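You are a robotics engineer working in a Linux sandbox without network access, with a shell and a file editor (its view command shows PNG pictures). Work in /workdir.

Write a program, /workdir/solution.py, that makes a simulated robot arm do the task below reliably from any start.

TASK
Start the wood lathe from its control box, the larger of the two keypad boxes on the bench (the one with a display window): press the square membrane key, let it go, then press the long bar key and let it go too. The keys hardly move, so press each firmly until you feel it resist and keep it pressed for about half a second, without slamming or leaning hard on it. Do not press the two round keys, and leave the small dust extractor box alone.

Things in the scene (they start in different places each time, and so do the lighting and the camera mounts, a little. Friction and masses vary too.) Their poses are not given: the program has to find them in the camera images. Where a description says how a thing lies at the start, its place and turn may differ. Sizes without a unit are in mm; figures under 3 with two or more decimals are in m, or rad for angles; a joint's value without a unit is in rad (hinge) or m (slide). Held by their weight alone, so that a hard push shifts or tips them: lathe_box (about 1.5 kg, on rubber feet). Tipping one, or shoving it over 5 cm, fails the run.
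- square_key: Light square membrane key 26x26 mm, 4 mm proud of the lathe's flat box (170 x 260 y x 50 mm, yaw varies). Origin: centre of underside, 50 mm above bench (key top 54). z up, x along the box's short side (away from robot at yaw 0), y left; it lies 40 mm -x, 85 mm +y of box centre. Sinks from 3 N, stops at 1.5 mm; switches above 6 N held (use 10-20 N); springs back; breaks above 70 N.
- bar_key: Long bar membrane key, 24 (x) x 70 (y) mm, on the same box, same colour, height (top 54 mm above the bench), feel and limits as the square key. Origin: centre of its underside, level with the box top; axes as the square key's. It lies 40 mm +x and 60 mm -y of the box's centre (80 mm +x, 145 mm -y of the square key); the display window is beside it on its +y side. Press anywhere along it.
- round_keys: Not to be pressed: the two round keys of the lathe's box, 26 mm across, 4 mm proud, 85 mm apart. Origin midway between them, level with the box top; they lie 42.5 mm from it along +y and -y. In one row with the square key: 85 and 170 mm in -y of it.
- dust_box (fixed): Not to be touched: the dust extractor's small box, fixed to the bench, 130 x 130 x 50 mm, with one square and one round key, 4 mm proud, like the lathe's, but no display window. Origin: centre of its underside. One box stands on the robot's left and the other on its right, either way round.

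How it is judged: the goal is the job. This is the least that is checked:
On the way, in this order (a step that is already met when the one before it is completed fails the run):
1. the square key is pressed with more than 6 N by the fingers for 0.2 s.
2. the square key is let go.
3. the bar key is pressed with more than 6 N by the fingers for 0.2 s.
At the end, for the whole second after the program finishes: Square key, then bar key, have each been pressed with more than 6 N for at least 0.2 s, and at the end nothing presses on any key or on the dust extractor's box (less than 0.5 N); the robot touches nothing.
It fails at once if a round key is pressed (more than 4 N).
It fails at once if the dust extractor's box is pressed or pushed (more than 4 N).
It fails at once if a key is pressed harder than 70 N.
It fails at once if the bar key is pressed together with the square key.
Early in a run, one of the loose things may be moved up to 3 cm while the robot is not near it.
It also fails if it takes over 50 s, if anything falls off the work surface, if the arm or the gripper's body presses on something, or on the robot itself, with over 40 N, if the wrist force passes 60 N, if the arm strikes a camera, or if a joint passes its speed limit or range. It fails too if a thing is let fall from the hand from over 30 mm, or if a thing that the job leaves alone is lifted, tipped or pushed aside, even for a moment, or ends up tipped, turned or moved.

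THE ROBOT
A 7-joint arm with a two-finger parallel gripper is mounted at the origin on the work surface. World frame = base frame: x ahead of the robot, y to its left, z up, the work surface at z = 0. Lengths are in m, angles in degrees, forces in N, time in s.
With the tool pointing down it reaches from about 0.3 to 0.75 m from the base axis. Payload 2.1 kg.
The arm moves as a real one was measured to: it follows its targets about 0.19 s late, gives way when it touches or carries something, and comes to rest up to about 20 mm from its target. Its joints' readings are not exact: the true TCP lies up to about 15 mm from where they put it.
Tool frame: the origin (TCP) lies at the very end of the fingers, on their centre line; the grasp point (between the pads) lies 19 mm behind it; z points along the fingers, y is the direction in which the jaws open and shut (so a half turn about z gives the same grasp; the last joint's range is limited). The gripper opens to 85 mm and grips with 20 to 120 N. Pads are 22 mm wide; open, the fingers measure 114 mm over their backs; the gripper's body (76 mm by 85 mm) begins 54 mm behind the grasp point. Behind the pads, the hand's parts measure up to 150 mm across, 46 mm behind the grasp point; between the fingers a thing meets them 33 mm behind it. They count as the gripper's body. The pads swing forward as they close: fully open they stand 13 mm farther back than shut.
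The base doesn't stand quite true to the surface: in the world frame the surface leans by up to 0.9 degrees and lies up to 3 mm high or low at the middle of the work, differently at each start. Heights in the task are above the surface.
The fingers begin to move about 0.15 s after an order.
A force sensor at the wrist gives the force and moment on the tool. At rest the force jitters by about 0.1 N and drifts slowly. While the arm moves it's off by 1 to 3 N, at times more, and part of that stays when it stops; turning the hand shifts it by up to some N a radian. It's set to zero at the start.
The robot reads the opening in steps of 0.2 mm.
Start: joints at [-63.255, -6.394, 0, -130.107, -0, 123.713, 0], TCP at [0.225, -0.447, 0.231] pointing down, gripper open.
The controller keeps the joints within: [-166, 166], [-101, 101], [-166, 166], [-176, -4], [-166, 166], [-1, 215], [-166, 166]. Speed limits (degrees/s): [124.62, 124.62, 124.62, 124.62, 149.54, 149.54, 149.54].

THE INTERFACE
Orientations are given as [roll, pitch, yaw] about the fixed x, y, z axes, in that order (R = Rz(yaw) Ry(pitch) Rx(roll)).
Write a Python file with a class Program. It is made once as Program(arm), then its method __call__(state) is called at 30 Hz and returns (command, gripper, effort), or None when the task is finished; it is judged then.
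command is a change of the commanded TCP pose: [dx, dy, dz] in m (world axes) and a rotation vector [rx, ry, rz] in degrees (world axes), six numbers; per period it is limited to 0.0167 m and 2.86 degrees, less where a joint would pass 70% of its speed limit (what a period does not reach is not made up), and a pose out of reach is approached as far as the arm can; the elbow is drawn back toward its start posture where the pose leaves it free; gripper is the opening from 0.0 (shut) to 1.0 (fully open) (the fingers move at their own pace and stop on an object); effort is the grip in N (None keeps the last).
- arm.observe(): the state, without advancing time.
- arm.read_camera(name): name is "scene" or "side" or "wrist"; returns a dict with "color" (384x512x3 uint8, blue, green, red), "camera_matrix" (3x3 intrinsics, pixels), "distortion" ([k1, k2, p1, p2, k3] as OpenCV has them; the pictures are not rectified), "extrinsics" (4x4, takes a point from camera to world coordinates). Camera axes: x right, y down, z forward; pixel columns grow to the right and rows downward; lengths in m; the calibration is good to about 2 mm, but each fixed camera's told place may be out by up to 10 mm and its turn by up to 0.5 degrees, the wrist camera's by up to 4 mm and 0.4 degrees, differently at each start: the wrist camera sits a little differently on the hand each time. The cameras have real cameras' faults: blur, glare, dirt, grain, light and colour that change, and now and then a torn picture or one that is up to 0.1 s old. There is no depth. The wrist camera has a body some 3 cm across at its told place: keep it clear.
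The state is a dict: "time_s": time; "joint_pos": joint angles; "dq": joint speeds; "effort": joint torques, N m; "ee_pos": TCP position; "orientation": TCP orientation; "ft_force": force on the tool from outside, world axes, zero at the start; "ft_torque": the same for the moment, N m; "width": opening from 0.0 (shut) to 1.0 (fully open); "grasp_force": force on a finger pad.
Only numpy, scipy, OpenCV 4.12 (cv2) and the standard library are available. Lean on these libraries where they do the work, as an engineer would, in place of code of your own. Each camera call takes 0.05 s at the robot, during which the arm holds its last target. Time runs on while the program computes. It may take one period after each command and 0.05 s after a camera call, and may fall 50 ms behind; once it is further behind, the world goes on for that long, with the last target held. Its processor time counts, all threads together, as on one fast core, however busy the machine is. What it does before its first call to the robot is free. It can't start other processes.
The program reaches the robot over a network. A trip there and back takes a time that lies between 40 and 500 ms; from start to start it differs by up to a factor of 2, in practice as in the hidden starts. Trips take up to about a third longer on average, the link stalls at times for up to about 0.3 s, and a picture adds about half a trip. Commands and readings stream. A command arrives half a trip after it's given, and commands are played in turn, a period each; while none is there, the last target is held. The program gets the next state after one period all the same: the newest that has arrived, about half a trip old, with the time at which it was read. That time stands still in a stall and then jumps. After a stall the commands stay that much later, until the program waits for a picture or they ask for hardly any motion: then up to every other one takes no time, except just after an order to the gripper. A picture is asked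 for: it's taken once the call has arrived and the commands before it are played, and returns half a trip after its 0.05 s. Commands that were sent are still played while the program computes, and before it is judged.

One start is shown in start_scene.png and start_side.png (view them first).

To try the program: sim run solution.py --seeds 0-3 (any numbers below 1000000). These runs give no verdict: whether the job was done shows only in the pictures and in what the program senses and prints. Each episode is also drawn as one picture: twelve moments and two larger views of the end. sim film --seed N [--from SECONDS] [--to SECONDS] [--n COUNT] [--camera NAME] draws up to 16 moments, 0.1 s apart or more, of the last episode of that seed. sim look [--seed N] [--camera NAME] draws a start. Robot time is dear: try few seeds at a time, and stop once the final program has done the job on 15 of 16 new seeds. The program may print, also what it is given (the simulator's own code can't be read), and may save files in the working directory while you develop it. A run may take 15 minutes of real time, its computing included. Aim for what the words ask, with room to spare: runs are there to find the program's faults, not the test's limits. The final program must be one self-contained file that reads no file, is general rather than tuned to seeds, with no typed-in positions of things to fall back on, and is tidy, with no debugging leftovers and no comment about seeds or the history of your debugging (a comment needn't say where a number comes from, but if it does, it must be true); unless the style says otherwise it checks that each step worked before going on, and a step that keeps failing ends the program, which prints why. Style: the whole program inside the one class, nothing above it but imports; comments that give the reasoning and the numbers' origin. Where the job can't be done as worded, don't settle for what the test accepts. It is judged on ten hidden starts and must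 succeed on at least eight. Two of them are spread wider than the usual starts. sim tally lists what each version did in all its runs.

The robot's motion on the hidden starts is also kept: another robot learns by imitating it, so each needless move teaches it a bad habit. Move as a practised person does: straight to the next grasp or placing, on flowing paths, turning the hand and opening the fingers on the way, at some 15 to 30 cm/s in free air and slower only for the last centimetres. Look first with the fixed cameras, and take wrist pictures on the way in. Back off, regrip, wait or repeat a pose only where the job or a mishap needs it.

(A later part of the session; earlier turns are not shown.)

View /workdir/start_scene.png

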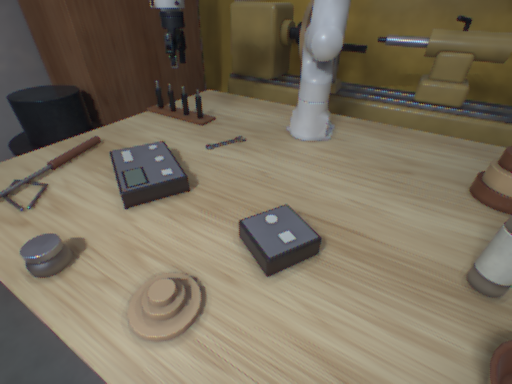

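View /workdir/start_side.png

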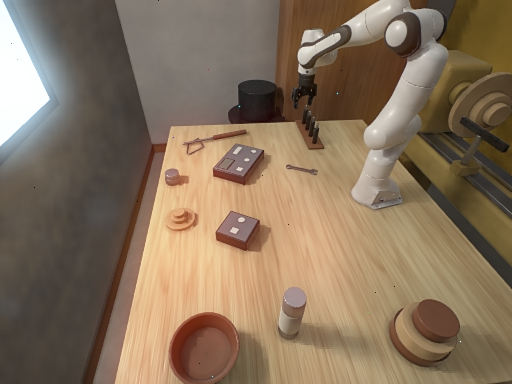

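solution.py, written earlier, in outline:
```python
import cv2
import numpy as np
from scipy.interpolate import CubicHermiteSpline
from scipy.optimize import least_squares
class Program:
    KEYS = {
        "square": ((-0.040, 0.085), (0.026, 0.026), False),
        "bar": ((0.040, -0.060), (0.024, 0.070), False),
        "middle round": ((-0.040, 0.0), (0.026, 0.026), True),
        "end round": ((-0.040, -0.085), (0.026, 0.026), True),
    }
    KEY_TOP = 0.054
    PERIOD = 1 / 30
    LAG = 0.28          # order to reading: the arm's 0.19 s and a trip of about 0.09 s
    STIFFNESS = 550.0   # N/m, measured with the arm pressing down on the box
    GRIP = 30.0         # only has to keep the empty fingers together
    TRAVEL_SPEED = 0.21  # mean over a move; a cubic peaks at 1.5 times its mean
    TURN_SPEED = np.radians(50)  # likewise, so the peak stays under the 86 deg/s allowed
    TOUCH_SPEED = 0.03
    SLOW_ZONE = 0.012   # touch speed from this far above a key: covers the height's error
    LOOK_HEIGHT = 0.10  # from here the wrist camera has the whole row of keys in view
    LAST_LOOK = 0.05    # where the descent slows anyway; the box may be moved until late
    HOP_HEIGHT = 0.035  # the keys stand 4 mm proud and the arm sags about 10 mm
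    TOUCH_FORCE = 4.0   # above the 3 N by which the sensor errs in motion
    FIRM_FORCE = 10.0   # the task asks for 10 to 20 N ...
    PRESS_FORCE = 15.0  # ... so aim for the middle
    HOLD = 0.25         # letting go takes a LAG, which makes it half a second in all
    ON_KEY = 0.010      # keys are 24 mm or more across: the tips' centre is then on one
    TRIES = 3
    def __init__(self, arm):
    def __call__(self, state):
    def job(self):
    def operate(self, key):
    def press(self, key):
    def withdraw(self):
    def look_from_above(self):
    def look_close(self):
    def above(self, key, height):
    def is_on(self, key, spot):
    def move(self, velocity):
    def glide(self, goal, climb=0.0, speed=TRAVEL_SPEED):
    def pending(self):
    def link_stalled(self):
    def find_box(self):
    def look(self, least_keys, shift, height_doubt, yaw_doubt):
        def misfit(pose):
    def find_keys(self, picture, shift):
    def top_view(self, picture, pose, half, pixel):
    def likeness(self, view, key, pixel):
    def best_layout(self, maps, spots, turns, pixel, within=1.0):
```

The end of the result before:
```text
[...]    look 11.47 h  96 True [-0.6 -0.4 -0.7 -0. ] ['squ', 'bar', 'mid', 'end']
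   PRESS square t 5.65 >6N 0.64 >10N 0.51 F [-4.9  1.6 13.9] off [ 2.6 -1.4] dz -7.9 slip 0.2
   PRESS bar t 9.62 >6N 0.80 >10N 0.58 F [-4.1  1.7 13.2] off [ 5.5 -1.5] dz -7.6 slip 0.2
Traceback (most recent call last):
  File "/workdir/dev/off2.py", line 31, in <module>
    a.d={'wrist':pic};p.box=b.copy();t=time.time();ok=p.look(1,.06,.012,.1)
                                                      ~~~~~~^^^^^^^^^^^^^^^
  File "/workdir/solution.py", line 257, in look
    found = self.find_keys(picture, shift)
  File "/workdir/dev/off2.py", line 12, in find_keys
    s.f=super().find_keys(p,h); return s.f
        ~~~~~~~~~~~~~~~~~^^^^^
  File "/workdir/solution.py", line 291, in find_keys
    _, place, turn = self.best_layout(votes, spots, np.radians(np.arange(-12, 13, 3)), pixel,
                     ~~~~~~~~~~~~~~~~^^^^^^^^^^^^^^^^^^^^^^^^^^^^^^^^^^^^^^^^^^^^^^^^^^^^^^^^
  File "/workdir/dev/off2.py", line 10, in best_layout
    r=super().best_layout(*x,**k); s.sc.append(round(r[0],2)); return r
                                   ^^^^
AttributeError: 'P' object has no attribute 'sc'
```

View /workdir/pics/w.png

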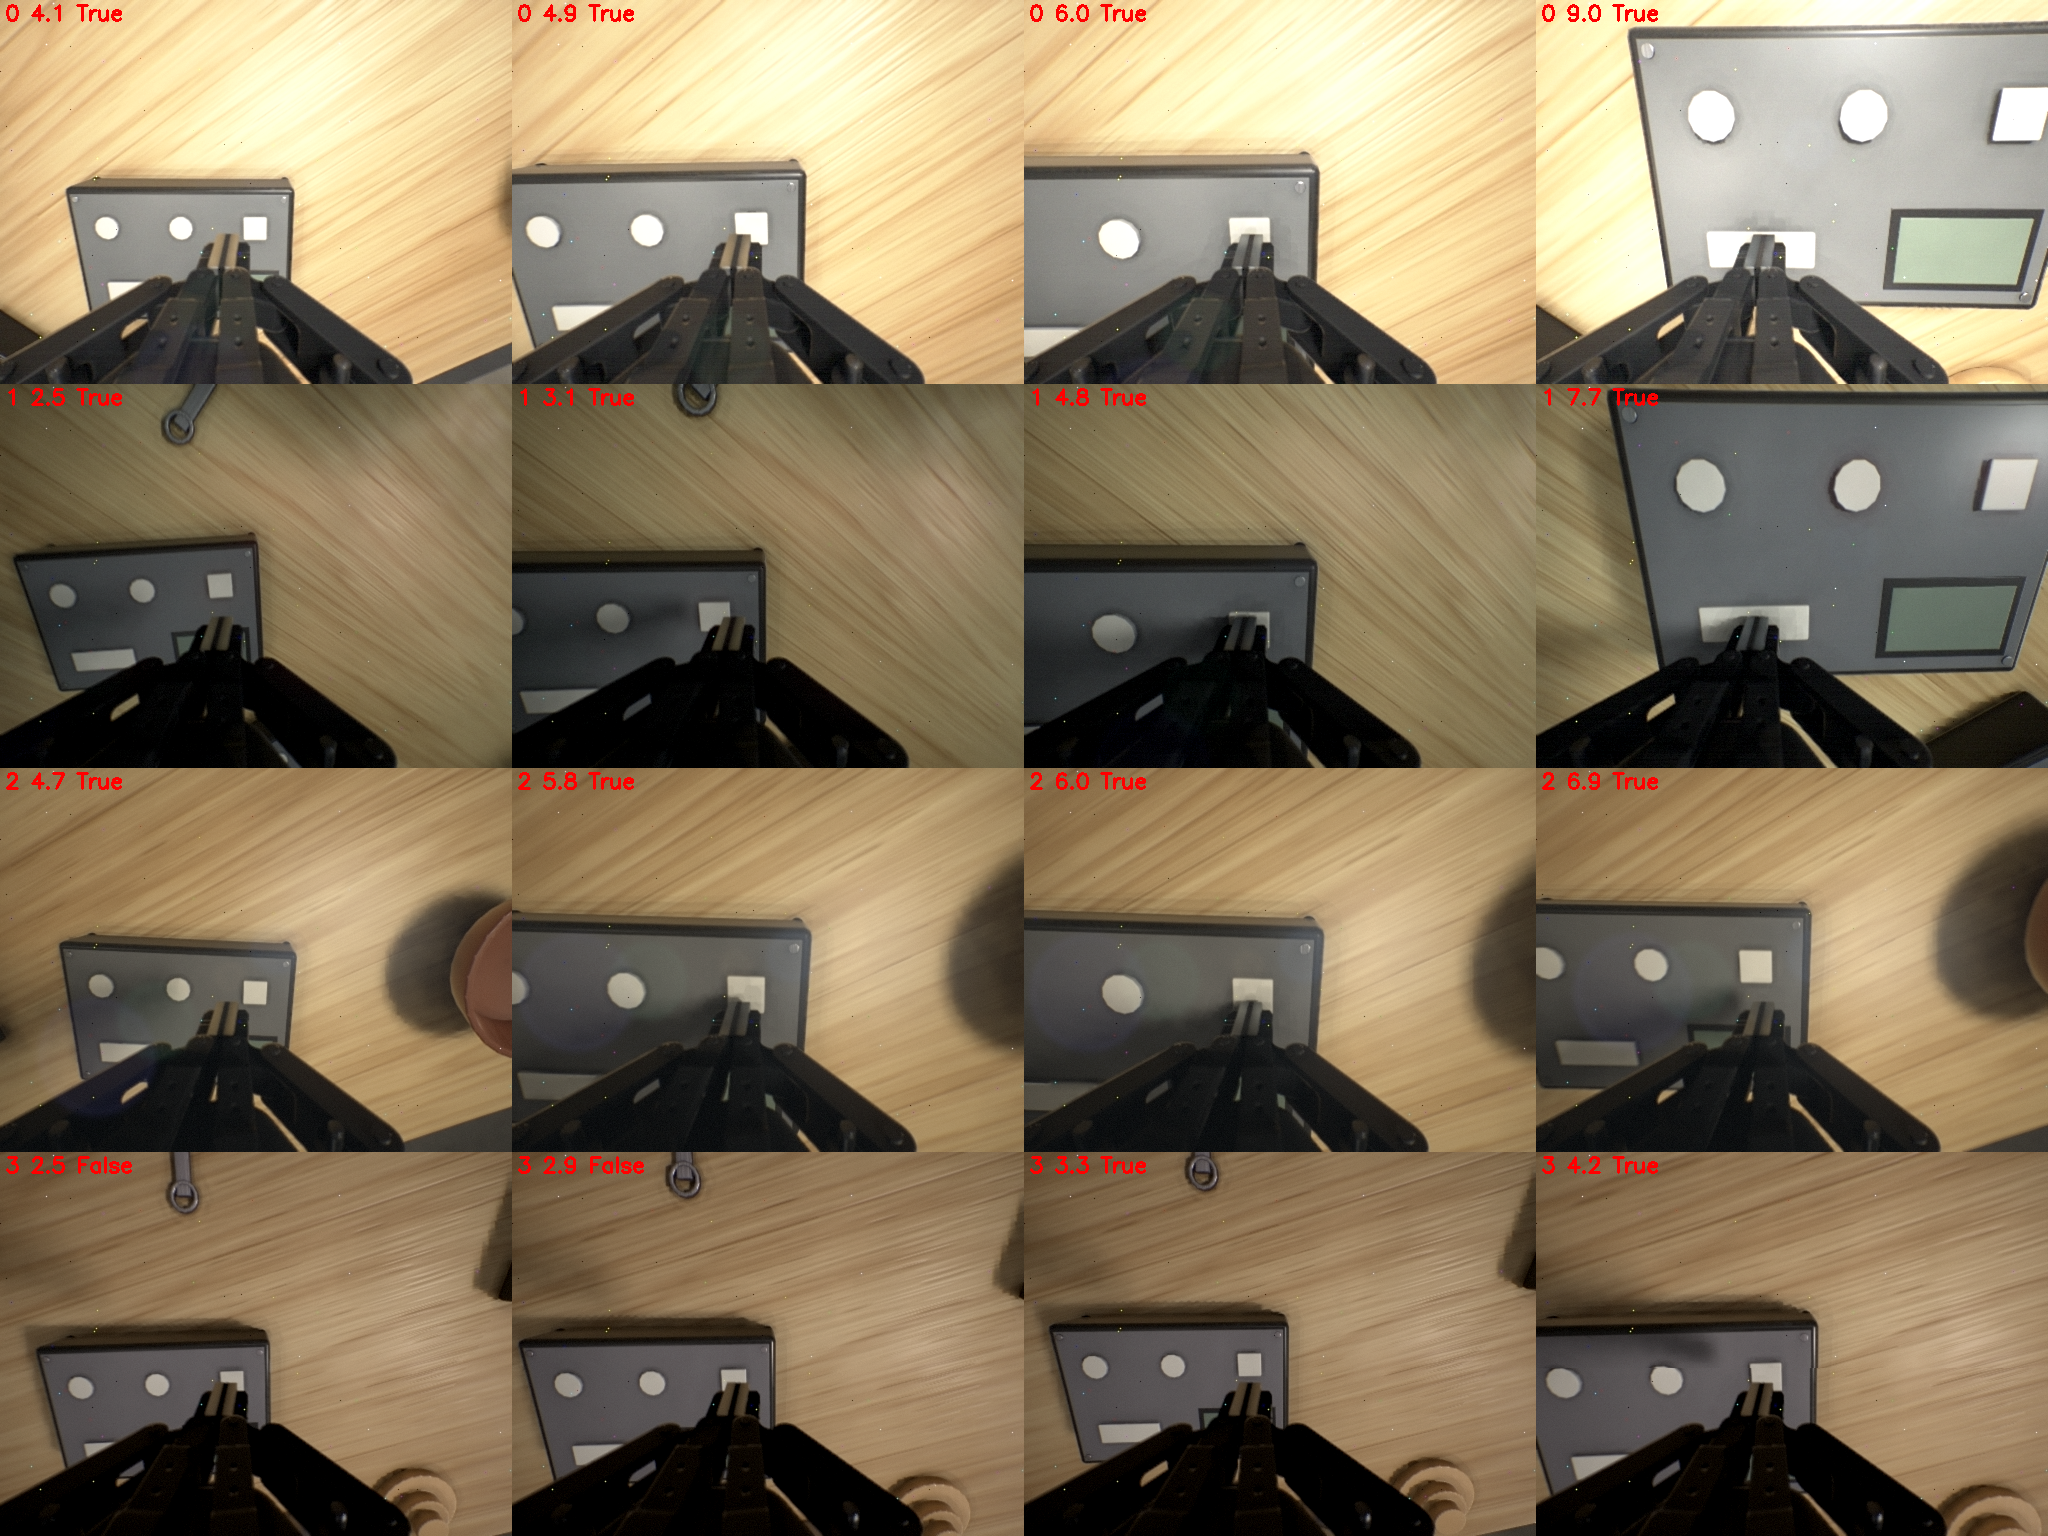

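```bash
cd /workdir; python3 dev/an.py dev/o1.txt 2 | awk '/^seed 2/{f=1} /^seed 3/{f=0} f' | sed -n '45,75p'; cat > dev/d2.py <<'E'
import sys,pickle,cv2,numpy as np
sys.path.insert(0,'.');from solution import Program
from scipy.spatial.transform import Rotation as R
np.set_printoptions(precision=2,suppress=True,linewidth=200)
p=Program(None);rows=[]
for f in (7013,7015,7012,7014):
    log,looks,_=pickle.load(open(f'data/r_{f}.pkl','rb'));ims=[]
    for l in [l for l in looks if l['st']['ft_force'][2]>8][:3]:
        pic=l['pic'];st=l['st'];Rt=R.from_euler('xyz',st['orientation'],degrees=True).as_matrix()
        T=np.linalg.inv(pic['extrinsics'])
        P=np.array([[-.011,-.0075,0],[-.011,.0075,0],[.011,.0075,0],[.011,-.0075,0]])@Rt.T+st['ee_pos']
        u=cv2.projectPoints(P,cv2.Rodrigues(T[:3,:3])[0],T[:3,3],pic['camera_matrix'],pic['distortion'])[0][:,0]
        print(f,u[:2].ravel(),Rt.T@(pic['extrinsics'][:3,3]-st['ee_pos'])*1e3)
        im=(255*(pic['color']/255)**.6).astype(np.uint8)
        c=cv2.resize(im[190:290,175:275],None,fx=4,fy=4,interpolation=cv2.INTER_CUBIC)
        cv2.polylines(c,[((u-[175,190]+.5)*4).astype(np.int32)],True,(0,0,255));ims.append(c)
    rows.append(np.vstack([ims[0],ims[-1]]))
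cv2.imwrite('pics/a.png',np.hstack(rows))
cv2.imwrite('pics/b.png',np.hstack([looks[i]['pic']['color'] for i in (4,6,8)]))
for i in (4,8):
    l=looks[i];view,inside=p.top_view(l['pic'],l['before'],(.105,.15),.001)
    th=cv2.morphologyEx(view,cv2.MORPH_TOPHAT,np.ones((37,37)))
    print([p.likeness(v,k,.001).max() for v in (view,th) for k in p.KEYS])
E
python3 dev/d2.py
```

View /workdir/pics/a.png

View /workdir/pics/b.png

```text
99 3.68 [570.6 249.7 211.4 -28.5] [527.2 184.4 227.6] v 260 [-0.3 -1.4  0.9]
102 3.78 [578.7 265.9 205.9 -27.7] [538.6 206.6 223.3] v 253 [-1.   1.2  0.7]
105 3.88 [585.8 280.2 199.9 -27. ] [549.3 226.9 218.4] v 235 [-0.3  1.2  0.8]
108 3.98 [592.  292.5 193.3 -26.4] [558.8 244.8 212.9] v 210 [ 1.1  1.3 -0.1]
111 4.08 [597.1 302.7 186.  -25.9] [567.3 260.7 206.9] v 190 [ 0.6 -0.6 -0.3]
114 4.18 [601.  310.7 178.2 -25.5] [574.8 274.9 200.3] v 174 [-1.4  0.7  0.3]
117 4.27 [603.8 316.3 169.7 -25.2] [580.4 285.3 194.3] v 159 [0.9 0.6 0. ]
120 4.37 [605.4 319.3 160.5 -25. ] [586.2 296.1 186.6] v 144 [-0.8  0.6  0.1]
123 4.48 [607.4 319.9 149.9 -25. ] [591.3 305.7 176.9] v 125 [-0.4  0.9  0.6]
126 4.73 [615.9 319.3 135.6 -25. ] [595.  313.6 155.1] v 94 [ 0.7 -0.  -0.1]
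129 4.73 [621.6 318.9 126.9 -25. ] [595.  313.6 155.1] v 0 [ 0.7 -0.  -0.1]
132 4.96 [625.6 318.8 119.6 -25. ] [598.2 313.2 147.3] v 37 [-0.2 -0.1 -0.4]
135 5.06 [633.8 318.6 105.6 -25. ] [600.1 312.5 144.7] v 33 [-0.6 -0.   0.1]
138 5.16 [641.5 318.5  90.7 -25. ] [604.3 311.6 139.8] v 65 [-0.4 -0.3  0.5]
141 5.26 [645.4 318.8  77.  -25. ] [609.  310.4 131.9] v 93 [0.4 0.1 0.6]
144 5.34 [647.8 319.4  67.  -25. ] [613.  309.7 124.3] v 103 [-0.3  0.1  0.1]
147 5.46 [650.2 319.9  59.4 -25. ] [620.1 309.  111.2] v 128 [-0.5 -0.4  0.2]
150 5.85 [649.6 320.6  57.4 -25. ] [637.9 308.8  62.2] v 133 [-10.7  -6.4  17.2]
153 6.11 [649.6 320.6  57.9 -25. ] [641.2 310.5  62.8] v 14 [-2.7 -1.6  5.1]
156 6.21 [649.6 320.6  65.1 -25. ] [641.2 310.5  62.8] v 1 [-3.4 -1.9  5.5]
159 6.31 [649.6 320.6  77.9 -25. ] [641.2 310.5  62.7] v 1 [-3.9 -2.1  5.6]
162 6.40 [648.3 320.   95.4 -25.2] [641.5 310.7  62.8] v 3 [-5.3 -3.2  5.3]
165 6.50 [642.7 317.4 120.2 -25.9] [642.9 311.4  64.9] v 26 [ 0.2 -0.3 -0.2]
168 6.61 [635.9 314.3 144.4 -26.7] [647.5 314.3  71.5] v 79 [ 0.3 -0.4 -1.8]
171 6.71 [631.5 312.3 158.9 -27.2] [649.3 315.9  84.2] v 129 [ 1.6  0.6 -2.3]
174 6.98 [629.1 311.9 154.6 -27.3] [645.  314.3 148.6] v 235 [ 0.7 -0.5  2.5]
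177 7.07 [625.7 311.7 140.9 -27.3] [642.6 313.2 159.8] v 138 [-0.2  0.2  1.8]
180 7.18 [624.  311.9 126.1 -27.3] [639.1 311.7 162. ] v 38 [0.5 0.1 1.7]
183 7.28 [624.3 312.7 111.1 -27.3] [634.  309.5 154.6] v 101 [ 0.4 -1.   1.7]
186 7.38 [625.5 313.9  96.4 -27.3] [628.7 307.5 142. ] v 138 [-0.5  0.1  0.8]
189 7.47 [627.1 315.2  85.  -27.3] [625.  306.6 127.4] v 151 [ 0.1 -0.7  0.3]
7013 [237.89 227.88 214.42 227.87] [ -80.62  -18.6  -142.63]
7013 [237.88 227.85 214.42 227.83] [ -80.67  -18.61 -142.62]
7015 [237.84 227.88 214.37 227.89] [ -80.8   -18.64 -142.56]
7015 [237.86 227.91 214.4  227.9 ] [ -80.74  -18.66 -142.57]
7012 [237.92 227.87 214.46 227.83] [ -80.67  -18.52 -142.62]
7012 [237.86 227.86 214.4  227.84] [ -80.69  -18.68 -142.61]
7014 [237.87 227.89 214.41 227.89] [ -80.69  -18.56 -142.62]
7014 [237.9  227.85 214.44 227.87] [ -80.68  -18.52 -142.64]
7014 [237.87 227.88 214.41 227.86] [ -80.68  -18.68 -142.61]
[np.float32(0.65091395), np.float32(0.49327677), np.float32(0.74171036), np.float32(0.74171036), np.float32(1.0), np.float32(1.0), np.float32(1.0), np.float32(1.0)]
[np.float32(0.7331993), np.float32(0.64760745), np.float32(0.8776005), np.float32(0.8776005), np.float32(0.7031751), np.float32(0.6951479), np.float32(0.7496586), np.float32(0.7496586)]
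```

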